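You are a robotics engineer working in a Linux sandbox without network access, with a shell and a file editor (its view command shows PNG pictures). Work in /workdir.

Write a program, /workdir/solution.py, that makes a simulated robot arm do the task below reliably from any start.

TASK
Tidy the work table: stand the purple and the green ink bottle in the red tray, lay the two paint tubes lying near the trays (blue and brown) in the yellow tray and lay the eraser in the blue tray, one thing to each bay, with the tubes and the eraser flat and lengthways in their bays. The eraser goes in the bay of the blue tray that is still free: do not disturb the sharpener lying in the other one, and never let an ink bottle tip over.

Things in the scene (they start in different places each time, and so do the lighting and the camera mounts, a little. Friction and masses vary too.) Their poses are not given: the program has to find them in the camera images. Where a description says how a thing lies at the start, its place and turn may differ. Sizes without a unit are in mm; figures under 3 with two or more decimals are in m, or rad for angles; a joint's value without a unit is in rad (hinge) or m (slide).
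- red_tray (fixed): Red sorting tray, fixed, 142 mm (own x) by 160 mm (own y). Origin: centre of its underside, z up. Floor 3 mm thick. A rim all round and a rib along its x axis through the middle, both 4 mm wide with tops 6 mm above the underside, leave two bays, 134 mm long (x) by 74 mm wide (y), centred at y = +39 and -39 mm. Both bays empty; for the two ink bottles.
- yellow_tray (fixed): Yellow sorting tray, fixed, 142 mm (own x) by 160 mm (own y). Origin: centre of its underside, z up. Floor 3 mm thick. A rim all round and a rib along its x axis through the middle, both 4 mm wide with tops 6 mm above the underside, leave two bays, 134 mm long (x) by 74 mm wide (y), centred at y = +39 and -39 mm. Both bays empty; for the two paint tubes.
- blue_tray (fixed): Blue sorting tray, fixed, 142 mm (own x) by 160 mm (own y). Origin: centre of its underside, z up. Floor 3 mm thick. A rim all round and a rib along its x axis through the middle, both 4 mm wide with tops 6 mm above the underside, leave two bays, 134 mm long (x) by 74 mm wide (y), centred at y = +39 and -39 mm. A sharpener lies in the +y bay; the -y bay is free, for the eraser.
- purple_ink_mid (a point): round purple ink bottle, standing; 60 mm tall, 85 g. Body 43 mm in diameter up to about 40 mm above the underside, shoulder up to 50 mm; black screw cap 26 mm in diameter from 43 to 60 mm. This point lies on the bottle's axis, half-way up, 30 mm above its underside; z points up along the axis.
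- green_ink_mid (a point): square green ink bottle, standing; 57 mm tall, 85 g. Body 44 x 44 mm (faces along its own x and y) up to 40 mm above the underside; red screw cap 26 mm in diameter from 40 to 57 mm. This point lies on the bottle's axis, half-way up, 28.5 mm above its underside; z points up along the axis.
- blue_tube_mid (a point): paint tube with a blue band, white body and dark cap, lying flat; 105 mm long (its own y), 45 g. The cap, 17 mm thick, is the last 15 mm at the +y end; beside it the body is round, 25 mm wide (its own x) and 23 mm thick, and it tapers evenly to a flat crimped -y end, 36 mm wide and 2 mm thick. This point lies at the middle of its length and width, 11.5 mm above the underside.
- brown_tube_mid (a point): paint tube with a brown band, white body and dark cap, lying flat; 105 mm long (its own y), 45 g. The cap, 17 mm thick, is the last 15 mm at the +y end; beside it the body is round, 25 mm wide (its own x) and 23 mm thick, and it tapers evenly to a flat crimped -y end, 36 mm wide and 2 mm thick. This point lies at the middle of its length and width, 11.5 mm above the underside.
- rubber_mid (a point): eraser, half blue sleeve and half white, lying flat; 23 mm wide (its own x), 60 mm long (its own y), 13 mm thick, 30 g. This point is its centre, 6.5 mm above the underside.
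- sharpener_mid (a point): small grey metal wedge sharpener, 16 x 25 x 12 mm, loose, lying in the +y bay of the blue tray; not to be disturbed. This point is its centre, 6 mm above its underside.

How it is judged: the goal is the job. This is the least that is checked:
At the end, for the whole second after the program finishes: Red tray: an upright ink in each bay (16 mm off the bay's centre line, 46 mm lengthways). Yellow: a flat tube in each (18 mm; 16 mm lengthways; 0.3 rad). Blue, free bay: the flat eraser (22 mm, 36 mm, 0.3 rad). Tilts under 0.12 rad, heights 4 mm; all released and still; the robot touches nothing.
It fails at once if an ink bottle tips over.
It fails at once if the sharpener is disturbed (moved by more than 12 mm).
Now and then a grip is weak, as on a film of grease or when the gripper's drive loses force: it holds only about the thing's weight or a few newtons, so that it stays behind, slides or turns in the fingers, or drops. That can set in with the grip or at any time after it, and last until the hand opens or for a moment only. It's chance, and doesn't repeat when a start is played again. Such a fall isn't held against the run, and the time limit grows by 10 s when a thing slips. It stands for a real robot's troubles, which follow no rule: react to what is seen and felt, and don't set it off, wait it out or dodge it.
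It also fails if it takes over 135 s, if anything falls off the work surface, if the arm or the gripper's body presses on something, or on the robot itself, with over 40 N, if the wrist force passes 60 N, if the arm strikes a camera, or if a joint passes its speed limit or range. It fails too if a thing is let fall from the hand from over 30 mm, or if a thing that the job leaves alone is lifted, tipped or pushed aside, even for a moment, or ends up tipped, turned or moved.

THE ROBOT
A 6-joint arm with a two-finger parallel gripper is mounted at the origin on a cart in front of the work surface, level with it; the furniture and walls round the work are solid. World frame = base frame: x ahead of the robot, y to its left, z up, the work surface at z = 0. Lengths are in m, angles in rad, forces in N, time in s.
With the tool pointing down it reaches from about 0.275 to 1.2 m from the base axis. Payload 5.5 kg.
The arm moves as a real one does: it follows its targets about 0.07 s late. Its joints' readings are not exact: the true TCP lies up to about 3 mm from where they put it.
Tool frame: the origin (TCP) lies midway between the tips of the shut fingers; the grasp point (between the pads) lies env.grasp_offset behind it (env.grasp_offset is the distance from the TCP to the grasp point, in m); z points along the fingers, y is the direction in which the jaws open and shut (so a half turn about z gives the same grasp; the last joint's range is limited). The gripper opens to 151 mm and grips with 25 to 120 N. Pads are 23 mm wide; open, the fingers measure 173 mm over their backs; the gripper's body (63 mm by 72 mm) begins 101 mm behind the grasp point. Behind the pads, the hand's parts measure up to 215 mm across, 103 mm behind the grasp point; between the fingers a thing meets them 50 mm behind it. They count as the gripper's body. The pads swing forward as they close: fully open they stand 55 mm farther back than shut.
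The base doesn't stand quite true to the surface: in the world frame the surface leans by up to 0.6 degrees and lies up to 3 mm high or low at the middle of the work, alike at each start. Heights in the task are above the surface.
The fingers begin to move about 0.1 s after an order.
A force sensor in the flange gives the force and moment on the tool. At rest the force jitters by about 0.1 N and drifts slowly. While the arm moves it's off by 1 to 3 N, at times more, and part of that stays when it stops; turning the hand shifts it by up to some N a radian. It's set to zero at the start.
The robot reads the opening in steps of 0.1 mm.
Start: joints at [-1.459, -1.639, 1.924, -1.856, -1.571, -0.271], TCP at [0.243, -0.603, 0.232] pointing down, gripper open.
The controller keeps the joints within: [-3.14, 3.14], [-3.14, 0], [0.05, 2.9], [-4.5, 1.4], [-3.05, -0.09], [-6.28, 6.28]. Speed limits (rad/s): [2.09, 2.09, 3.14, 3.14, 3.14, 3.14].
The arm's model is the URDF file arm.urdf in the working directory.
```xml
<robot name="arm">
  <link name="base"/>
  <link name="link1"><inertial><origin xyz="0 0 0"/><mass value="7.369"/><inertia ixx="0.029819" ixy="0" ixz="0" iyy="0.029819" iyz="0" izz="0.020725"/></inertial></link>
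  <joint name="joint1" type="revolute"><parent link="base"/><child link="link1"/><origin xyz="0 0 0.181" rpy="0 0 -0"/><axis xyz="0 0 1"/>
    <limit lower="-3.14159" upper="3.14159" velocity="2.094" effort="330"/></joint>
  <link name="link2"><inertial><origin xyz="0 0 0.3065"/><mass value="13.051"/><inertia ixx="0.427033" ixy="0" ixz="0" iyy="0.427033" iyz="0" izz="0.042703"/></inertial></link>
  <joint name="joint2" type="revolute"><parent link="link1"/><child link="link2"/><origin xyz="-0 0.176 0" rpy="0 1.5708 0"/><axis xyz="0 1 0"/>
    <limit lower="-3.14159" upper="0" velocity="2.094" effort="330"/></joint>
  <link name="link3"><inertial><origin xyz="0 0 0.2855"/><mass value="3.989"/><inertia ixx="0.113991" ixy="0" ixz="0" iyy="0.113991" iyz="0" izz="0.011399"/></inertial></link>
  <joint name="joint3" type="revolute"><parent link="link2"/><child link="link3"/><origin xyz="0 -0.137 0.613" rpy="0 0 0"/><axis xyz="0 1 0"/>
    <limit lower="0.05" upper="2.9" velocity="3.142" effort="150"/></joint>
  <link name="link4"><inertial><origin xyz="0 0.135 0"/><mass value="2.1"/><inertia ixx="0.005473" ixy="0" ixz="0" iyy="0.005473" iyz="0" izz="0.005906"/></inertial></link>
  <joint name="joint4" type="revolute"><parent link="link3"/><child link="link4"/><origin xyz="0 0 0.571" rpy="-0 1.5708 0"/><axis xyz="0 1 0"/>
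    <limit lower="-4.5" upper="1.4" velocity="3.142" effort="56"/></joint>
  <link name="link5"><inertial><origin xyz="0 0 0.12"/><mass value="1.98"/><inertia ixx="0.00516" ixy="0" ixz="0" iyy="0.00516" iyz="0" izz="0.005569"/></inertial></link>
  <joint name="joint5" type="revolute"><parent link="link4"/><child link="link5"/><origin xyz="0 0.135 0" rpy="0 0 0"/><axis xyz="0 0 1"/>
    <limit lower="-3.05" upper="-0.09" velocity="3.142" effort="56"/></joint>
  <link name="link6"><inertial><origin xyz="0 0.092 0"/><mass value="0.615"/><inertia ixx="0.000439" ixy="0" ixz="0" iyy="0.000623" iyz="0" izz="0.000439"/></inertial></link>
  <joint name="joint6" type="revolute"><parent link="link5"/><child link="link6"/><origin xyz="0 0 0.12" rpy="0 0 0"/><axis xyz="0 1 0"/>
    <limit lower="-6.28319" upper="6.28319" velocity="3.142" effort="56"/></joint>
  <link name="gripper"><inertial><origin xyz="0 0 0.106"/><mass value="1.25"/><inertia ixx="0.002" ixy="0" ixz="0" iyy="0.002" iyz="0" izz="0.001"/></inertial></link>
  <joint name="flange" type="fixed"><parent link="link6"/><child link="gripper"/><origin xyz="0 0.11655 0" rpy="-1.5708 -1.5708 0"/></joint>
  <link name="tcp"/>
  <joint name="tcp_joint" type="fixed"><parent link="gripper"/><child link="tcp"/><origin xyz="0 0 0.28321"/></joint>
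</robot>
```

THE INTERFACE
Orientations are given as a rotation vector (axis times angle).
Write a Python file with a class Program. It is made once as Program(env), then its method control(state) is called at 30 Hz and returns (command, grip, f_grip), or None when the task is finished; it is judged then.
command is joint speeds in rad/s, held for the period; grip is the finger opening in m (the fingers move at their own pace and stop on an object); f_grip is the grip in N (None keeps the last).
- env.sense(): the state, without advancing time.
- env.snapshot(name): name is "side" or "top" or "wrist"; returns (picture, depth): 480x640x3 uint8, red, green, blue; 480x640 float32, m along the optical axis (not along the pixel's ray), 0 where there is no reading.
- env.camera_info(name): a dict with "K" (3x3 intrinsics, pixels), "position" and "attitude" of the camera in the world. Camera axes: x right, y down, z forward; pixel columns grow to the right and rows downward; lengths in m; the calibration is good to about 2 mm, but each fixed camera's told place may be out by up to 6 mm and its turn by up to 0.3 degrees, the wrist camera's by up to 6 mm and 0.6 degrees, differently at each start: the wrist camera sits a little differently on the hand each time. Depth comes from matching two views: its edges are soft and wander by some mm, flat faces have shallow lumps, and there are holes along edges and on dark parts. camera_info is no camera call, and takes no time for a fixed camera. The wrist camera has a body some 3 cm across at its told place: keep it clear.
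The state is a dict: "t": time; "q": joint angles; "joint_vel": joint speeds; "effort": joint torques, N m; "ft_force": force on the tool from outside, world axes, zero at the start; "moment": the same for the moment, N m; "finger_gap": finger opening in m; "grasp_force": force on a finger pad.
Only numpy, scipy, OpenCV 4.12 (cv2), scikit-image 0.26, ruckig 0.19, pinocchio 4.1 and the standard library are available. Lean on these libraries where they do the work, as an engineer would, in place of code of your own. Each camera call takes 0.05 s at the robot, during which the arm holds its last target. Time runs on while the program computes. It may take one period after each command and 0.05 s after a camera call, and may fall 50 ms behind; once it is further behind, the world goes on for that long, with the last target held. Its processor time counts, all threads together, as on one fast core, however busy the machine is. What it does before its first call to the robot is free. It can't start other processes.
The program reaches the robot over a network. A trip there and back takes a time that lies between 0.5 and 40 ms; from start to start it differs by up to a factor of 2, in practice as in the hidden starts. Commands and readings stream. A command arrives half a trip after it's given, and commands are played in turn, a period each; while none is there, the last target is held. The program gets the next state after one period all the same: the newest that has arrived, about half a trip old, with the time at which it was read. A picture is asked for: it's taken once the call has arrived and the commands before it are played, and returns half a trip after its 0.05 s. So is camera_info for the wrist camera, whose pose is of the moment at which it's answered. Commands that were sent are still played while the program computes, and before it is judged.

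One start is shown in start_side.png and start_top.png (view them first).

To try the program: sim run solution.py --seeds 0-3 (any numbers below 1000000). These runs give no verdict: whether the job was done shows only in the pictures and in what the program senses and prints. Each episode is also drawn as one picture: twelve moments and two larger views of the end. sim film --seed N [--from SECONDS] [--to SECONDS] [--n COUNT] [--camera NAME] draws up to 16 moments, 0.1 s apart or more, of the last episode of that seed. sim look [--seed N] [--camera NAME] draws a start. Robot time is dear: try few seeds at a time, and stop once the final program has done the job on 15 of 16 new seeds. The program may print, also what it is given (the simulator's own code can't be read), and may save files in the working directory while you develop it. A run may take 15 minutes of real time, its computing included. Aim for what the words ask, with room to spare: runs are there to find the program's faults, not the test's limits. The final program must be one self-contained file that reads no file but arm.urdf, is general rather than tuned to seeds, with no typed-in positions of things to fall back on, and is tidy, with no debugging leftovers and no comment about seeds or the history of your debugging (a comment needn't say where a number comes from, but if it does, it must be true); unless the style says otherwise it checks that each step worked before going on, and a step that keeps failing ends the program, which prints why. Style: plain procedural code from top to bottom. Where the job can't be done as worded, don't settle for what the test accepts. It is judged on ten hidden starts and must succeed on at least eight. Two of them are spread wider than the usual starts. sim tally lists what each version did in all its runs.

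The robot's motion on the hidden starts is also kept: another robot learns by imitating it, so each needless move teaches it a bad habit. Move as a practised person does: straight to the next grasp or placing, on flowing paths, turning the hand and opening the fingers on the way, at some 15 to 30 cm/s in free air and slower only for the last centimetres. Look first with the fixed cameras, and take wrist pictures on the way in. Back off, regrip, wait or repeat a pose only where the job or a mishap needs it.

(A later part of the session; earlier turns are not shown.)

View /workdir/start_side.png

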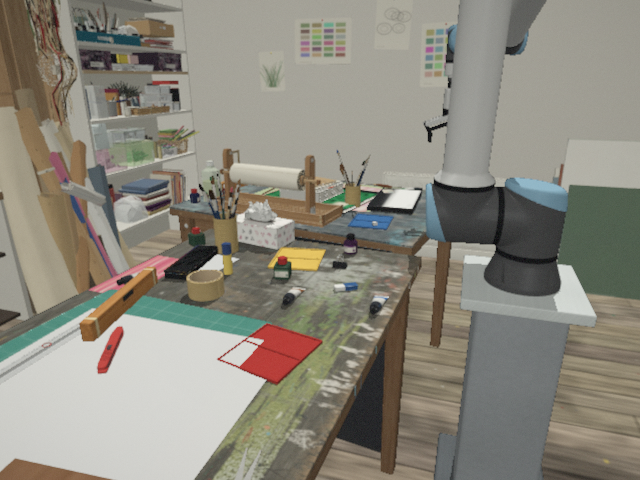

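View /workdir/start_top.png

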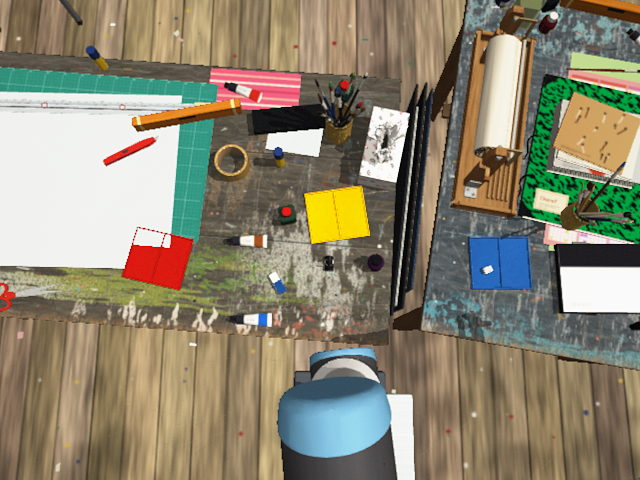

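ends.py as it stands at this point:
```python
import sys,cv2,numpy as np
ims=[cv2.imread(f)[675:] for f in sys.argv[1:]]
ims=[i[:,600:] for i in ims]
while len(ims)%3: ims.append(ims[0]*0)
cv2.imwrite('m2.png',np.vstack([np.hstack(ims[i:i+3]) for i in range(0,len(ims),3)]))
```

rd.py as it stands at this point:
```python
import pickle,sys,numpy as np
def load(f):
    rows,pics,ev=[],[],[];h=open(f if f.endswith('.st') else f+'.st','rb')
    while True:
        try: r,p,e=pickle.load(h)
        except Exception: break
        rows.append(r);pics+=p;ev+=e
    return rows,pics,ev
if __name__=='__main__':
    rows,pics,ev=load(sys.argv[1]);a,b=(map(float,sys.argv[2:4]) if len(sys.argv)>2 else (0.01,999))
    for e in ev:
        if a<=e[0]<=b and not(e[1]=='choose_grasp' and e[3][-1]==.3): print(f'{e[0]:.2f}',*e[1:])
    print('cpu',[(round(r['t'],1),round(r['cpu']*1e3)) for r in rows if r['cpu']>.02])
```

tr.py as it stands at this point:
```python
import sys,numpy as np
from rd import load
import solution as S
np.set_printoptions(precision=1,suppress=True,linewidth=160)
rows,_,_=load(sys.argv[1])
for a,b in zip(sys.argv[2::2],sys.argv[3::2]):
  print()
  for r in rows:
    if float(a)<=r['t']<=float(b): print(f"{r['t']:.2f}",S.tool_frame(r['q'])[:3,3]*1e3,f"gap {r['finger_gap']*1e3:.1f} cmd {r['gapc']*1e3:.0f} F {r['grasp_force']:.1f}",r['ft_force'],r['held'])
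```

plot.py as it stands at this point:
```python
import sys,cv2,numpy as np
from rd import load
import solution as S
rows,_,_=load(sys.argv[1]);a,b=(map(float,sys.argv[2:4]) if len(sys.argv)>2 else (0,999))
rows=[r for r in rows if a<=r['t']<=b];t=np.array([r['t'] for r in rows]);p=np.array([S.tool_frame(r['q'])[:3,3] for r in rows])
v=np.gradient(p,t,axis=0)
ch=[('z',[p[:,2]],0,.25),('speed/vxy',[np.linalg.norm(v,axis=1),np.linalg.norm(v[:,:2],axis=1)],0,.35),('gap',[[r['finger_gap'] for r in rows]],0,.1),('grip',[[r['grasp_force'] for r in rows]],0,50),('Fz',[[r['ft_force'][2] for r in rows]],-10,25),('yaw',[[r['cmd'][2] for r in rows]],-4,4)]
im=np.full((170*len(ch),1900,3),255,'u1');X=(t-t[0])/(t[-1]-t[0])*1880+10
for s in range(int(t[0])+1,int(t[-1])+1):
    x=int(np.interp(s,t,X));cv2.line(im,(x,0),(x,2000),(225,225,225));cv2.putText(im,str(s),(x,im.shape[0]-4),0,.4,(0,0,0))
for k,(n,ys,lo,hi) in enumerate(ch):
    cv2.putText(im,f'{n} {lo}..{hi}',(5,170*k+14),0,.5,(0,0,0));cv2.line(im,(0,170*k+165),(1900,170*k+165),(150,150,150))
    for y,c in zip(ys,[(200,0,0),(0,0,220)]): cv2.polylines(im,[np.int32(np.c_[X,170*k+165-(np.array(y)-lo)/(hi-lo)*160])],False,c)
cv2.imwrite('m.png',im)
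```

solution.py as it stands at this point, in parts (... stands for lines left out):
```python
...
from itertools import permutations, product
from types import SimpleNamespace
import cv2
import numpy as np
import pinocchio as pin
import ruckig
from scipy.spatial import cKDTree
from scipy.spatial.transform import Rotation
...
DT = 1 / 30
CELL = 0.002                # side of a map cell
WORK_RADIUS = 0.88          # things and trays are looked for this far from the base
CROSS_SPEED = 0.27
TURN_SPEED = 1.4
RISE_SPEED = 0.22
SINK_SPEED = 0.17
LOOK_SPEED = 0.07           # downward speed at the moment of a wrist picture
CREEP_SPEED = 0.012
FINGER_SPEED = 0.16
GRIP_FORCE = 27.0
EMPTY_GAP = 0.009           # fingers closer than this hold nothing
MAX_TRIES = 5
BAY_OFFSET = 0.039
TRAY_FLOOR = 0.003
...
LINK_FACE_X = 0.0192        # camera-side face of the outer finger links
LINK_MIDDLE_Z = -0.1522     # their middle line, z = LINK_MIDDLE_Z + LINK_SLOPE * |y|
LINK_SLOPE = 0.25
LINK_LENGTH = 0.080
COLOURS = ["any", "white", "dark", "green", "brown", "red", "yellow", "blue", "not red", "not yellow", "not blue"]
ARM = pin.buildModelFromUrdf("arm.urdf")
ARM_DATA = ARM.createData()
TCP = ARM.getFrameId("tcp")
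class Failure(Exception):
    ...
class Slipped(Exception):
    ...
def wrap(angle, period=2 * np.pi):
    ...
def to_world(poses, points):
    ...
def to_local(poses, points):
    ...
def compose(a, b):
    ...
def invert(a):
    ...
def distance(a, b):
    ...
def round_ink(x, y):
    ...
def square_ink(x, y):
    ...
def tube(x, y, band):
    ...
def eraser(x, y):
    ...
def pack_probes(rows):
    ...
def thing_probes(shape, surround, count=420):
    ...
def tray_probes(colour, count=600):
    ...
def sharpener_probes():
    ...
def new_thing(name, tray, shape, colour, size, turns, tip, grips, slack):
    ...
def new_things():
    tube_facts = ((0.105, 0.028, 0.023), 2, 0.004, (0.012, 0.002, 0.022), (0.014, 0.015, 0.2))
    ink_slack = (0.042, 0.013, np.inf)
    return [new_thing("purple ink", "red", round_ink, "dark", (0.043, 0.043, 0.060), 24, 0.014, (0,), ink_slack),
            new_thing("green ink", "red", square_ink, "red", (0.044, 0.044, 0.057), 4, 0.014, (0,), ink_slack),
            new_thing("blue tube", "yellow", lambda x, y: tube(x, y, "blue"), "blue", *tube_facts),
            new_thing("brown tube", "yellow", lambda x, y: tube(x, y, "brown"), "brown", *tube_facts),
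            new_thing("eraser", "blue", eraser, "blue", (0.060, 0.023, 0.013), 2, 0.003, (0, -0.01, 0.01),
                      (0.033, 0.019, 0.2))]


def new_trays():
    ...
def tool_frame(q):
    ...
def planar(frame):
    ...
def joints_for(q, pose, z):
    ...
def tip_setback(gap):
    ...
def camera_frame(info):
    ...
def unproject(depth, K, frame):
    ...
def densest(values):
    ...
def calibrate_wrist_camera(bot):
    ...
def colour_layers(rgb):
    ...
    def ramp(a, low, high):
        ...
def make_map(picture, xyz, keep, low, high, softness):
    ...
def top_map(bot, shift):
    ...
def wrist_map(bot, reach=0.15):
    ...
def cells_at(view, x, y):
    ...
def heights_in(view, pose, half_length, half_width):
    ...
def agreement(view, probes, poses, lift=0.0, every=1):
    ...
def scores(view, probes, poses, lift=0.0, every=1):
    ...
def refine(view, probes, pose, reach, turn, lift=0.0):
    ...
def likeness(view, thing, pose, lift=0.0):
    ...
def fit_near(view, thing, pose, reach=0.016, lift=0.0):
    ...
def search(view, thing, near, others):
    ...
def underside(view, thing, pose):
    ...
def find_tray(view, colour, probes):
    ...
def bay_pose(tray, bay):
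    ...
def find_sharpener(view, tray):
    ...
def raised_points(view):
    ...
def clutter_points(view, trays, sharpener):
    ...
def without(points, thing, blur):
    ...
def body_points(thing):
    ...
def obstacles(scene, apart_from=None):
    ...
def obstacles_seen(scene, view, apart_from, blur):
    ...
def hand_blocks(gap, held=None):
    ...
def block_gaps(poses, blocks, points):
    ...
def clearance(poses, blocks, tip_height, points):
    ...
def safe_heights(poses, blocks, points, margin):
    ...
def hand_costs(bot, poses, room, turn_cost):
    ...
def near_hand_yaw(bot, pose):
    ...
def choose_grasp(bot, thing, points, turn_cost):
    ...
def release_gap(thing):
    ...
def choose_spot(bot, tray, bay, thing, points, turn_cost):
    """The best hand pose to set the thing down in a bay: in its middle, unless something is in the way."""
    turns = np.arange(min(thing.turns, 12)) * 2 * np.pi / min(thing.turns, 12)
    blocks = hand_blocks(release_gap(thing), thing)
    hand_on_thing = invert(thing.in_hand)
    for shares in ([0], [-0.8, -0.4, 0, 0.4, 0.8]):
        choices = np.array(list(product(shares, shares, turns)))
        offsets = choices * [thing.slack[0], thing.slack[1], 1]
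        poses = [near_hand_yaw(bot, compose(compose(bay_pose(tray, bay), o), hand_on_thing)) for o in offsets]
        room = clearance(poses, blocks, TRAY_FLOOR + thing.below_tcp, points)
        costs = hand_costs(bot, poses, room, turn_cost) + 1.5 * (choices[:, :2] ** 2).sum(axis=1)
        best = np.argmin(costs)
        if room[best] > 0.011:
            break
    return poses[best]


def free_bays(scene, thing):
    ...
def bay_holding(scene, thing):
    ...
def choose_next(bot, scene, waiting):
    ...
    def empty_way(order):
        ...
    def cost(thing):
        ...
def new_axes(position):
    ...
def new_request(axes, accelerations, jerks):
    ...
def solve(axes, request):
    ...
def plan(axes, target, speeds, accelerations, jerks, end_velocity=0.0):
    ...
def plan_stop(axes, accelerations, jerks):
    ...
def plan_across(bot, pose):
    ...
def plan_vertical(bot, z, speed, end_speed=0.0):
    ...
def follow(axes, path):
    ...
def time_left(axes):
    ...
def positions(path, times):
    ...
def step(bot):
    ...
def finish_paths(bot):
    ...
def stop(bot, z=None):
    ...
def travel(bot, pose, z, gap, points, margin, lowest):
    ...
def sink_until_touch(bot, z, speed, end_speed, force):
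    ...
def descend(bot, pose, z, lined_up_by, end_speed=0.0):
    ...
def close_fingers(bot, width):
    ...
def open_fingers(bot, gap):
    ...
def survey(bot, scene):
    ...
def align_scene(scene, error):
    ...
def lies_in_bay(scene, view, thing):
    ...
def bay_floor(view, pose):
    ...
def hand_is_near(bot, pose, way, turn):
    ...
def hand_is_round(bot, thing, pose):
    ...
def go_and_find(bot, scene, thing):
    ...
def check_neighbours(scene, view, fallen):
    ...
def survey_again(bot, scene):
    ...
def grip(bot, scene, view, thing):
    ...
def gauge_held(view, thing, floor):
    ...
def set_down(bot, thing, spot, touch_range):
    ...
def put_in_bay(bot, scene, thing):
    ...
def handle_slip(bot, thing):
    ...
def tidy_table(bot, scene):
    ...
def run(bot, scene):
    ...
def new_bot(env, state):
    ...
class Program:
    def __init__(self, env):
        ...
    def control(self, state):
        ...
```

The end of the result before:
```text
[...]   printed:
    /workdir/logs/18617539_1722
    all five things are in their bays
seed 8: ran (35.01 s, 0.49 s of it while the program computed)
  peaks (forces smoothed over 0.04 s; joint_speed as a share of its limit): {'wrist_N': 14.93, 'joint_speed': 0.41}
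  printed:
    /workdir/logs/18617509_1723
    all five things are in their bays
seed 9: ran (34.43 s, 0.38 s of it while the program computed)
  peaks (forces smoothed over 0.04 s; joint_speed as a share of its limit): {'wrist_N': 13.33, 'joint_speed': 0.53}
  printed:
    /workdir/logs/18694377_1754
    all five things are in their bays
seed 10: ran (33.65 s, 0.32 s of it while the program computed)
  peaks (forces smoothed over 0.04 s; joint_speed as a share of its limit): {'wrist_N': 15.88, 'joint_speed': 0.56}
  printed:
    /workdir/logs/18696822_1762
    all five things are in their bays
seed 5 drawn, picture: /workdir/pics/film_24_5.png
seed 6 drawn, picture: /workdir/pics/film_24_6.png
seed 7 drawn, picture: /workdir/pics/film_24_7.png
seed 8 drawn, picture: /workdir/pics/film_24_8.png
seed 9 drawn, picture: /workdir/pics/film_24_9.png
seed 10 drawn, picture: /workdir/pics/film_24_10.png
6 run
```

```bash
cd /workdir; python ends.py pics/film_24_{5,6,7,8,9,10}.png; cat > summ.py <<'E'
import sys,numpy as np
from rd import load
import solution as S
for f in sys.argv[1:]:
    rows,pics,ev=load(f)
    lk=[e[3][2] for e in ev if e[1]=='likeness' and e[0]>.5]
    room=[e[3][3] for e in ev if e[1]=='choose_grasp' and e[3][4]==3]
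    fin=[]
    for i,e in enumerate(ev):
        if e[1]=='bay_floor' and ev[i-1][1]=='underside' and ev[i-2][1]=='likeness':
            n,p,_=ev[i-2][3];o=S.compose(S.invert(e[3][0]),p);fin.append(f"{n[:7]}:{o[0]*1e3:.0f},{o[1]*1e3:.0f},{S.wrap(o[2],np.pi/2 if 'ink' in n else np.pi)*(n[0]!='p'):.2f},dz{(ev[i-1][3][0]-e[3][1])*1e3:.1f}")
    weak=[];prev=None
    for a,r in zip(rows,rows[1:]):
        w=bool(r['held']) and r['grasp_force']<20
        if w and not prev: weak.append((round(r['t'],1),r['held']))
        prev=w
    lat=np.mean([p['after']['t']-p['before']['t'] for p in pics[2:]])
    print(f[-13:],f'lik {min(lk):.2f} room {min(room)*1e3:.0f} lat {lat:.3f} weak',weak,'\n    ',' '.join(fin))
E
python summ.py $(ls -t logs/*.st | head -10)
```

View /workdir/m2.png

```text
94377_1754.st lik 1.00 room 16 lat 0.052 weak [] 
     purple :-0,-0,0.00,dz0.0 brown t:0,-0,0.00,dz0.2 green i:-0,0,-0.08,dz-0.1 blue tu:-0,-0,0.02,dz0.0 eraser:-2,1,-0.03,dz-0.4
96822_1762.st lik 1.00 room 21 lat 0.053 weak [] 
     purple :0,0,-0.00,dz-0.3 brown t:-1,1,-0.01,dz-0.1 green i:-0,-1,-0.02,dz-0.1 blue tu:-3,-1,0.01,dz-0.6 eraser:0,0,-0.05,dz-0.3
17509_1723.st lik 1.00 room 11 lat 0.052 weak [] 
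     green i:-0,-0,-0.07,dz0.0 brown t:-0,0,0.01,dz0.0 eraser:-1,1,-0.02,dz-0.4 blue tu:-0,0,0.02,dz-0.2 purple :1,1,0.00,dz0.1
17444_1719.st lik 0.99 room 32 lat 0.053 weak [] 
     brown t:-1,0,-0.02,dz-0.1 green i:0,0,0.02,dz-0.5 eraser:-1,1,-0.02,dz-0.5 purple :2,-1,-0.00,dz-0.5 blue tu:-2,1,-0.01,dz0.2
17417_1721.st lik 1.00 room 10 lat 0.053 weak [] 
     green i:0,-0,-0.08,dz-0.3 purple :0,-0,-0.00,dz-0.3 eraser:-26,16,0.03,dz-0.3 blue tu:0,0,-0.03,dz0.3 brown t:-1,0,-0.01,dz0.1
17539_1722.st lik 1.00 room 33 lat 0.053 weak [] 
     brown t:1,-0,0.01,dz0.1 purple :0,1,-0.00,dz-0.7 blue tu:1,-1,0.00,dz0.1 green i:0,0,0.06,dz-0.2 eraser:2,-1,-0.06,dz-0.4
13972_1546.st lik 0.89 room 49 lat 0.052 weak [] 
     eraser:-0,-0,-0.02,dz-0.4 blue tu:0,1,0.01,dz-1.1 purple :0,1,-0.00,dz-0.3 brown t:1,-0,-0.01,dz-1.1 green i:0,-0,-0.01,dz-0.4
13793_1547.st lik 0.87 room 36 lat 0.053 weak [] 
     brown t:0,0,-0.01,dz-0.8 blue tu:6,6,-0.00,dz-0.9 eraser:-1,0,0.00,dz-0.4 purple :-0,0,0.00,dz0.0 green i:0,-0,-0.06,dz-0.4
13918_1543.st lik 0.88 room 50 lat 0.053 weak [] 
     brown t:2,0,0.01,dz-1.3 blue tu:-0,1,-0.03,dz-0.7 green i:-0,-0,0.14,dz0.1 purple :0,-0,-0.00,dz0.0 eraser:0,0,0.01,dz-0.3
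14004_1544.st lik 0.53 room 16 lat 0.052 weak [] 
     green i:1,0,-0.11,dz-0.4 brown t:-0,0,0.01,dz-1.4 blue tu:-1,0,-0.00,dz-1.1 purple :-1,0,0.00,dz-0.4 eraser:-26,-0,0.01,dz-0.6
```

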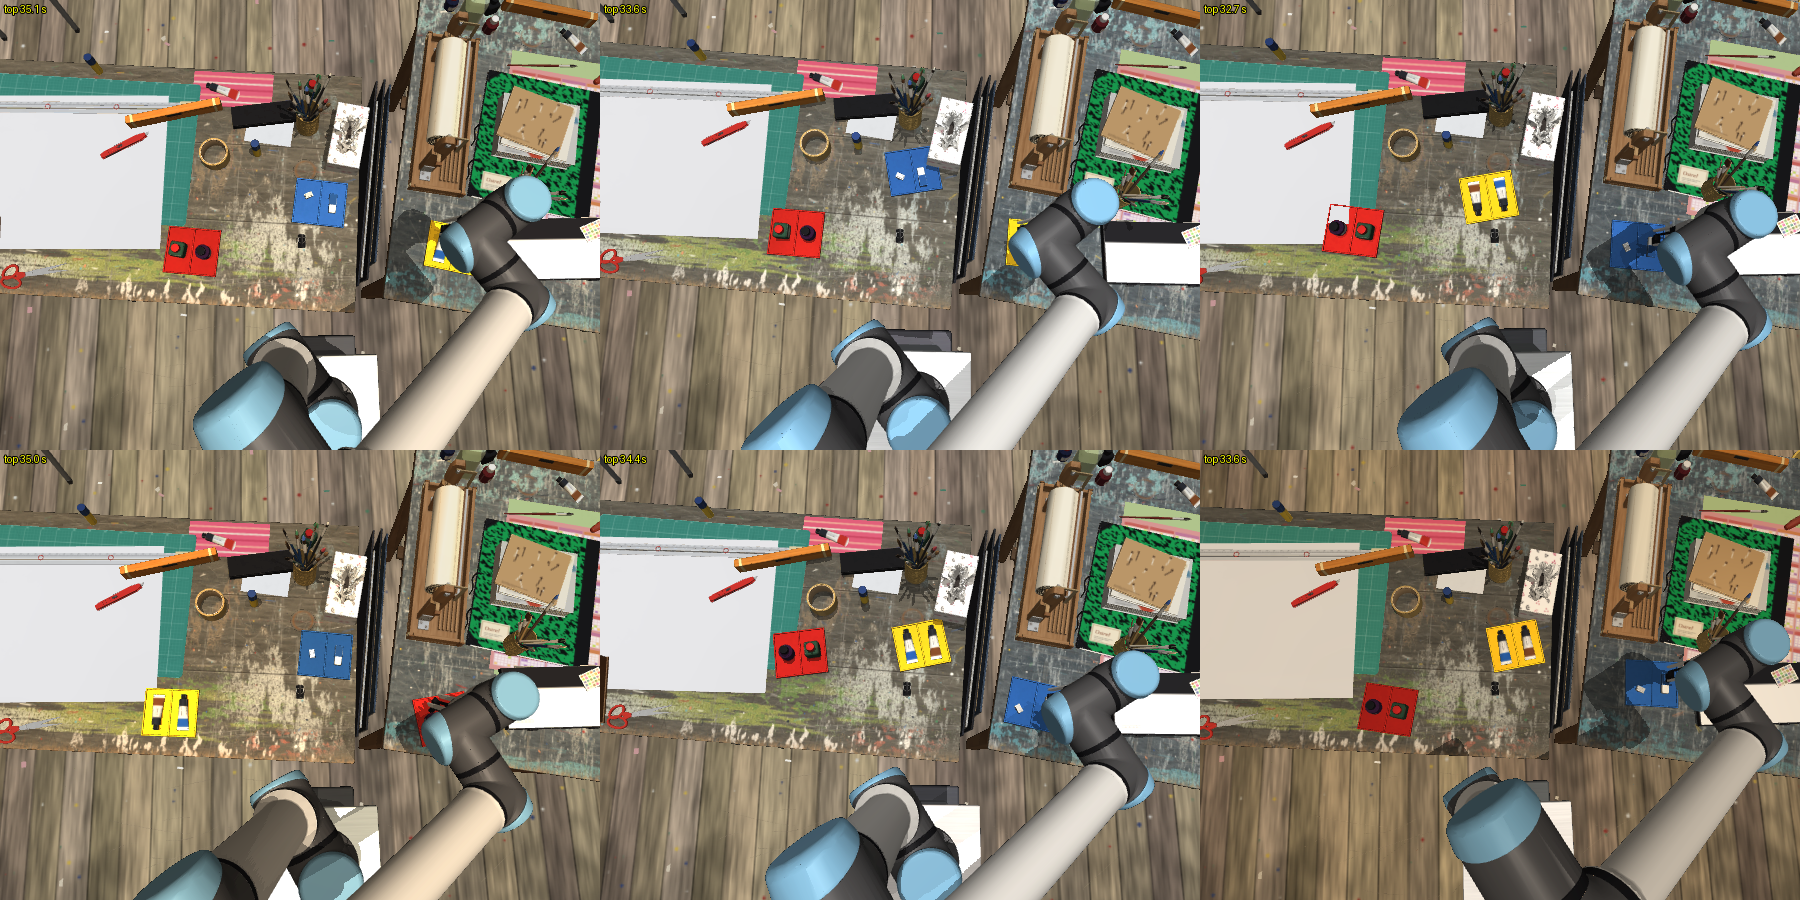

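```bash
cd /workdir; python - <<'E'
s=open('solution.py').read()
def rep(a,b):
    global s
    assert s.count(a)==1,a
    s=s.replace(a,b)
rep('2, 0.003, (0, -0.01, 0.01)','2, 0.004, (0, -0.01, 0.01)')
rep('''        choices = np.array(list(product(shares, shares, turns)))
        offsets = choices * [thing.slack[0], thing.slack[1], 1]
''','''        choices = np.array(list(product(shares, shares, [0] if thing.is_ink else shares[::2], turns)))
        offsets = choices[:, :3] * np.minimum(thing.slack, 1) + choices[:, 3:] * [0, 0, 1]
''')
rep('(choices[:, :2] ** 2)','(choices[:, :3] ** 2)')
open('solution.py','w').write(s)
E
cat > inject.py <<'E'

_P2=Program
class Program(_P2):
    def __init__(s,env):
        _P2.__init__(s,env);s.done=set();s.until=-1;s.since=None;s.rng=np.random.default_rng()
    def control(s,st):
        r=_P2.control(s,st);b=s.bot
        if r is None: return r
        if b.held and b.held.name not in s.done:
            if s.since is None: s.since=st['t'];s.when=s.rng.uniform(*WHEN)
            if st['t']-s.since>=s.when:
                s.done.add(b.held.name);s.until=st['t']+HOLD;s.g=b.held_gap+SLACK;s.since=None;print('inject',b.held.name,round(st['t'],2))
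        if not b.held: s.since=None;s.until=-1
        if st['t']<s.until: return r[0],s.g,r[2]
        return r
E
cat > inj.sh <<'E'
cd /workdir; (cat solution.py tail.py; echo "$2"; cat inject.py) > dev_inject.py; sim run dev_inject.py --seeds $1 | tee -a runs.txt
E
bash inj.sh 11 'WHEN=(0.5,1.3);HOLD=.25;SLACK=.004' ; bash inj.sh 12 'WHEN=(0,0.01);HOLD=9;SLACK=.0035'
```

```text
seed 11: ran (13.04 s, 0.34 s of it while the program computed)
  peaks (forces smoothed over 0.04 s; joint_speed as a share of its limit): {'wrist_N': 7.17, 'joint_speed': 0.33}
  printed:
    /workdir/logs/18867652_1870
    weak grip on the purple ink; setting it back
    inject purple ink 7.41
    the purple ink slipped out of the fingers
    the purple ink isn't under the hand; looking for it from above
    giving up: can't find the purple ink standing
seed 11 drawn, picture: /workdir/pics/film_25_11.png
1 run
seed 12: ran (41.69 s, 0.34 s of it while the program computed)
  peaks (forces smoothed over 0.04 s; joint_speed as a share of its limit): {'wrist_N': 15.39, 'joint_speed': 0.58}
  printed:
    /workdir/logs/18934713_1905
    inject brown tube 4.23
    weak grip on the brown tube; setting it back
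    inject blue tube 10.72
    weak grip on the blue tube; setting it back
    inject purple ink 17.49
    weak grip on the purple ink; setting it back
    weak grip on the purple ink; setting it back
    inject green ink 26.79
    weak grip on the green ink; setting it back
    inject eraser 33.92
    weak grip on the eraser; setting it back
    all five things are in their bays
seed 12 drawn, picture: /workdir/pics/film_26_12.png
1 run
```

```bash
cd /workdir; python rd.py logs/18867652_1870 | cut -c1-140; python tr.py logs/18867652_1870 4.6 8.3 | awk 'NR<60 || NR>75'; sim film --seed 11 --from 7.3 --to 8.8 --n 16 --camera wrist; python plot.py logs/18934713_1905
```

View /workdir/m.png

```text
3.16 wrist_map 27 ([0.4214, -0.0106, -1.3081], 0.1085, 2)
3.16 likeness 0 ('purple ink', [0.4203, 0.0002, 0.0], 1.0)
3.16 align_scene 0 [-0.0018, 0.0088]
3.16 choose_grasp 12 ('purple ink', [0.4203, 0.0002, -1.309], 0.067, 0.0315, 3.0)
3.16 underside 0 (-0.0021, 0.0)
4.61 choose_spot 9 [0.3788, -0.3627, -1.5514]
5.14 wrist_map 31 ([0.4207, -0.0002, -1.309], 0.0326, 3)
5.14 underside 0 (-0.0019, -0.0)
5.14 likeness 0 ('purple ink', [0.4197, -0.0006, -0.0], 0.9927)
5.14 underside 4 (-0.0019, -0.0)
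5.42 choose_grasp 15 ('purple ink', [0.4203, -0.0002, -1.3091], 0.067, 0.031, 0.5)
5.42 wrist_map 35 ([0.4203, -0.0, -1.3091], 0.0323, 4)
5.42 likeness 0 ('purple ink', [0.4193, -0.001, -0.0001], 1.0)
5.42 choose_grasp 4 ('purple ink', [0.4193, -0.001, -1.3091], 0.067, 0.0321, 3.0)
5.42 underside 4 (-0.0018, 0.0)
6.38 choose_spot 0 [0.3788, -0.3627, -1.5514]
8.47 choose_grasp 8 ('purple ink', [0.3926, -0.2579, -1.4693], 0.067, 0.05, 0.5)
9.51 wrist_map 32 ([0.3925, -0.2578, -1.5073], 0.1334, 5)
11.60 likeness 0 ('purple ink', [0.2733, -0.6477, 0.0], 0.1056)
11.60 likeness 0 ('purple ink', [0.2742, -0.6175, 0.0], 0.0211)
11.60 likeness 0 ('purple ink', [0.2742, -0.6652, 0.0], 0.0638)
11.60 likeness 0 ('purple ink', [0.6276, -0.2766, 0.0], 0.1429)
cpu [(0.0, 622), (3.2, 43), (5.1, 35), (5.4, 61), (9.5, 39), (11.6, 124)]

4.61 [420.6   0.    9.2] gap 40.8 cmd 0 F 26.7 [-1.   0.9  6.2] purple ink
4.64 [420.6   0.    9.2] gap 40.8 cmd 0 F 26.7 [-1.   0.5  6.1] purple ink
4.67 [420.6   0.    9.2] gap 40.8 cmd 0 F 26.8 [-0.5  0.3  5.1] purple ink
4.71 [420.6   0.1   9.3] gap 40.5 cmd 0 F 27.5 [ 0.  -0.2  1. ] purple ink
4.74 [420.4   0.1   9.5] gap 40.5 cmd 0 F 24.9 [ 0.   0.2 -1.4] purple ink
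4.78 [420.2   0.2  10. ] gap 40.6 cmd 0 F 22.3 [-0.3  0.2 -1.6] purple ink
4.81 [420.    0.3  11.2] gap 41.3 cmd 0 F 7.2 [-0.   0.4 -1.7] purple ink
4.84 [420.    0.3  13.1] gap 41.5 cmd 0 F 3.2 [ 0.1 -0.  -1.4] purple ink
4.88 [419.9   0.2  15.7] gap 41.5 cmd 0 F 2.1 [ 0.6 -0.1 -1.2] purple ink
4.91 [419.9   0.2  18.9] gap 41.5 cmd 0 F 1.2 [-0.7  0.2 -1.2] purple ink
4.94 [420.    0.1  22.5] gap 41.5 cmd 0 F 1.1 [ 0.4 -0.6 -0.6] purple ink
4.97 [420.2   0.   25.9] gap 41.4 cmd 0 F 1.5 [-0.4 -1.8  0.8] purple ink
5.01 [420.4  -0.   28.8] gap 41.1 cmd 0 F 2.1 [-0.6 -0.8  1.2] purple ink
5.04 [420.6  -0.1  30.9] gap 40.0 cmd 0 F 3.3 [0.1 0.  3.4] purple ink
5.08 [420.7  -0.2  32. ] gap 38.9 cmd 0 F 1.8 [-0.6 -0.5  3.4] purple ink
5.11 [420.8  -0.2  32.5] gap 37.9 cmd 0 F 2.5 [-0.9 -0.5  3.8] purple ink
5.14 [420.7  -0.2  32.6] gap 37.7 cmd 57 F 2.6 [-1.  -0.4  3.3] 
5.22 [420.6  -0.2  32.6] gap 37.7 cmd 57 F 3.1 [-0.6 -0.5  3.9] 
5.26 [420.6  -0.2  32.6] gap 37.7 cmd 57 F 3.2 [-0.7 -0.7  4.2] 
5.29 [420.6  -0.2  32.6] gap 37.7 cmd 57 F 3.3 [-0.6 -0.3  4. ] 
5.33 [420.5  -0.1  32.5] gap 41.5 cmd 57 F 0.0 [-0.8 -0.4 -0.2] 
5.36 [420.4  -0.1  32.4] gap 46.7 cmd 57 F 0.0 [-0.6 -0.4 -0.1] 
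5.39 [420.3  -0.   32.3] gap 52.0 cmd 57 F 0.0 [-0.7  0.   0.1] 
5.42 [420.3  -0.   32.3] gap 56.2 cmd 67 F 0.0 [-0.4 -0.6  0.3] 
5.51 [420.3  -0.   32.2] gap 57.0 cmd 67 F 0.0 [-0.8 -0.2  0.2] 
5.54 [420.3  -0.   32.2] gap 57.0 cmd 67 F 0.0 [-0.4 -0.1  0.2] 
5.58 [420.2  -0.1  32.1] gap 57.0 cmd 67 F 0.0 [-0.3 -0.3  0.7] 
5.61 [420.1  -0.3  31.8] gap 60.8 cmd 67 F 0.0 [-0.6 -0.5  1.1] 
5.64 [419.9  -0.6  31.2] gap 65.7 cmd 67 F 0.0 [-0.7 -0.   1.3] 
5.67 [419.8  -0.8  30. ] gap 66.8 cmd 67 F 0.0 [-0.4 -0.6  0.7] 
5.71 [419.7  -1.   28.2] gap 66.9 cmd 67 F 0.0 [-0.6 -1.1  0.8] 
5.74 [419.6  -1.1  25.9] gap 66.9 cmd 67 F 0.0 [-0.2 -1.4  1.2] 
5.78 [419.6  -1.1  23.2] gap 66.9 cmd 67 F 0.0 [-0.4 -0.9  1.2] 
5.81 [419.5  -1.1  20.4] gap 66.9 cmd 67 F 0.0 [-0.1 -1.   0.3] 
5.84 [419.4  -1.   17.6] gap 66.9 cmd 67 F 0.0 [-0.1 -0.6  0.2] 
5.88 [419.3  -1.   15. ] gap 66.9 cmd 67 F 0.0 [ 0.4 -0.7  0.2] 
5.91 [419.2  -1.   12.7] gap 66.9 cmd 67 F 0.0 [ 0.5  0.3 -0.2] 
5.94 [419.1  -0.9  11. ] gap 66.9 cmd 48 F 0.0 [ 0.3 -0.4 -0.1] 
5.97 [419.1  -0.9   9.9] gap 66.9 cmd 48 F 0.0 [ 0.  -0.  -0.2] 
6.01 [419.1  -0.9   9.4] gap 66.9 cmd 48 F 0.0 [ 0.1 -0.   0.2] 
6.04 [419.1  -0.9   9.2] gap 66.9 cmd 48 F 0.0 [-0.3 -0.1  0.4] 
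6.08 [419.2  -0.9   9.1] gap 63.2 cmd 46 F 0.0 [-0.1 -0.1  0.6] 
6.11 [419.2  -1.    9.2] gap 58.0 cmd 44 F 0.0 [-0.1  0.   0.8] 
6.14 [419.3  -1.    9.2] gap 52.7 cmd 42 F 0.0 [-0.1 -0.   0.6] 
6.17 [419.3  -1.    9.2] gap 48.6 cmd 40 F 0.0 [-0.4  0.1  0.5] 
6.21 [419.3  -1.    9.2] gap 46.3 cmd 38 F 0.0 [-0.3  0.1  0.9] 
6.24 [419.3  -1.    9.3] gap 44.3 cmd 36 F 0.0 [-0.2  0.1  0.8] 
6.28 [419.4  -1.    9.3] gap 42.2 cmd 34 F 0.2 [-0.2 -0.2  1.1] 
6.31 [419.5  -1.    9.4] gap 40.7 cmd 0 F 18.7 [-2.   0.6  9.6] 
6.34 [419.6  -1.1   9.5] gap 40.3 cmd 0 F 26.7 [-1.2  0.4  5.6] 
6.38 [419.6  -1.1   9.5] gap 40.3 cmd 0 F 26.8 [-1.6  0.4  6.1] purple ink
6.41 [419.6  -1.1   9.5] gap 40.3 cmd 0 F 26.8 [-1.5  0.5  6.3] purple ink
6.44 [419.6  -1.1   9.5] gap 40.3 cmd 0 F 26.8 [-1.1  0.4  5.2] purple ink
6.47 [419.6  -1.1   9.6] gap 40.3 cmd 0 F 27.4 [ 0.2 -0.2  0.5] purple ink
6.51 [419.4  -1.    9.8] gap 40.3 cmd 0 F 27.5 [-0.5  0.3 -1.1] purple ink
6.54 [419.2  -0.9  10.4] gap 40.3 cmd 0 F 27.5 [-0.3  0.2 -1.5] purple ink
6.58 [419.1  -0.9  11.5] gap 40.3 cmd 0 F 27.5 [-0.2 -0.2 -1.8] purple ink
6.61 [419.   -0.9  13.4] gap 40.3 cmd 0 F 27.5 [-0.2  0.5 -1.9] purple ink
7.17 [408.2 -79.   69.2] gap 40.3 cmd 0 F 27.5 [-1.7  0.3 -0.1] purple ink
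7.21 [407.3 -87.9  69.2] gap 40.3 cmd 0 F 27.5 [-0.6 -0.1 -0.7] purple ink
7.24 [406.5 -96.8  69.1] gap 40.3 cmd 0 F 27.5 [ 0.4  0.8 -0.6] purple ink
7.28 [ 405.7 -105.8   69.1] gap 40.3 cmd 0 F 27.5 [-0.1  0.9 -0.5] purple ink
7.31 [ 404.9 -114.7   69.1] gap 40.3 cmd 0 F 27.5 [-1.  -0.1 -0.9] purple ink
7.34 [ 404.1 -123.7   69. ] gap 40.3 cmd 0 F 27.5 [-0.5  0.6 -2.1] purple ink
7.38 [ 403.3 -132.6   69. ] gap 40.3 cmd 0 F 27.5 [-0.4  0.5 -1.6] purple ink
7.41 [ 402.6 -141.6   69. ] gap 40.3 cmd 0 F 27.5 [-1.1 -0.3 -1.3] purple ink
7.44 [ 401.8 -150.5   69. ] gap 40.3 cmd 0 F 27.5 [-1.3  0.1 -0.5] purple ink
7.47 [ 401.  -159.4   69. ] gap 40.3 cmd 0 F 27.5 [-0.8  0.3 -1. ] purple ink
7.51 [ 400.2 -168.4   69. ] gap 40.3 cmd 0 F 27.5 [-1.2  1.  -0.9] purple ink
7.54 [ 399.5 -177.3   69. ] gap 43.5 cmd 0 F 0.0 [-1.   0.1  0.4] purple ink
7.58 [ 398.7 -186.3   69.1] gap 44.2 cmd 0 F 0.0 [-1.2  0.5 -0.2] purple ink
7.61 [ 398.  -195.3   69.1] gap 44.3 cmd 0 F 0.0 [-1.6  0.6 -0.4] purple ink
7.64 [ 397.2 -204.2   69.1] gap 44.3 cmd 0 F 0.0 [-0.4  0.7  0.7] purple ink
7.67 [ 396.4 -213.2   69.1] gap 44.3 cmd 0 F 0.0 [-1.2  1.3  1. ] purple ink
7.71 [ 395.7 -222.1   69.1] gap 44.3 cmd 0 F 0.0 [-0.7  0.4  0.6] purple ink
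7.74 [ 394.9 -231.    69.1] gap 44.3 cmd 0 F 0.0 [-0.   0.2  1. ] purple ink
7.78 [ 394.1 -240.    69.1] gap 44.3 cmd 0 F 0.0 [-0.2 -0.7  1.4] purple ink
7.81 [ 393.3 -248.9   69.1] gap 40.5 cmd 0 F 0.0 [0.4 0.4 0.8] purple ink
7.84 [ 392.6 -257.9   69.1] gap 35.3 cmd 0 F 0.0 [-0.5  1.   1.1] purple ink
7.88 [ 391.8 -266.8   69.1] gap 30.0 cmd 0 F 0.0 [-1.  -0.3  1. ] purple ink
7.91 [ 391.  -275.7   69.1] gap 24.6 cmd 0 F 0.0 [-1.2 -1.1 -0.1] purple ink
7.94 [ 390.2 -284.5   69.2] gap 19.3 cmd 0 F 0.0 [-1.8  0.5 -0.4] purple ink
7.97 [ 389.5 -293.    69.5] gap 14.0 cmd 0 F 0.0 [-1.1  0.   0.7] purple ink
8.01 [ 388.8 -300.9   70.2] gap 8.7 cmd 0 F 0.0 [-0.9 -0.8 -0.8] purple ink
8.04 [ 388.1 -308.    71.3] gap 3.3 cmd 0 F 0.0 [-0.6 -1.8 -1.5] purple ink
8.07 [ 387.5 -314.3   73.2] gap 0.3 cmd 0 F 0.0 [-1.1 -1.9 -1.3] purple ink
8.11 [ 387.  -319.6   75.7] gap 0.0 cmd 0 F 0.0 [-0.2 -1.4 -0.6] purple ink
8.14 [ 386.7 -324.    78.7] gap 0.0 cmd 0 F 0.0 [ 0.3 -1.4 -1.5] purple ink
8.18 [ 386.4 -327.3   82. ] gap 0.0 cmd 0 F 0.0 [ 0.4 -1.9 -0.2] purple ink
8.21 [ 386.2 -329.7   85.4] gap 0.0 cmd 0 F 0.0 [-0.6 -1.7  0. ] purple ink
8.24 [ 386.1 -331.2   88.8] gap 0.0 cmd 0 F 0.0 [-1.1 -1.6  0.5] purple ink
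8.28 [ 386.1 -332.    91.9] gap 0.0 cmd 0 F 0.0 [-0.1 -1.9  1.2] purple ink
picture: /workdir/pics/part_0_11.png
```

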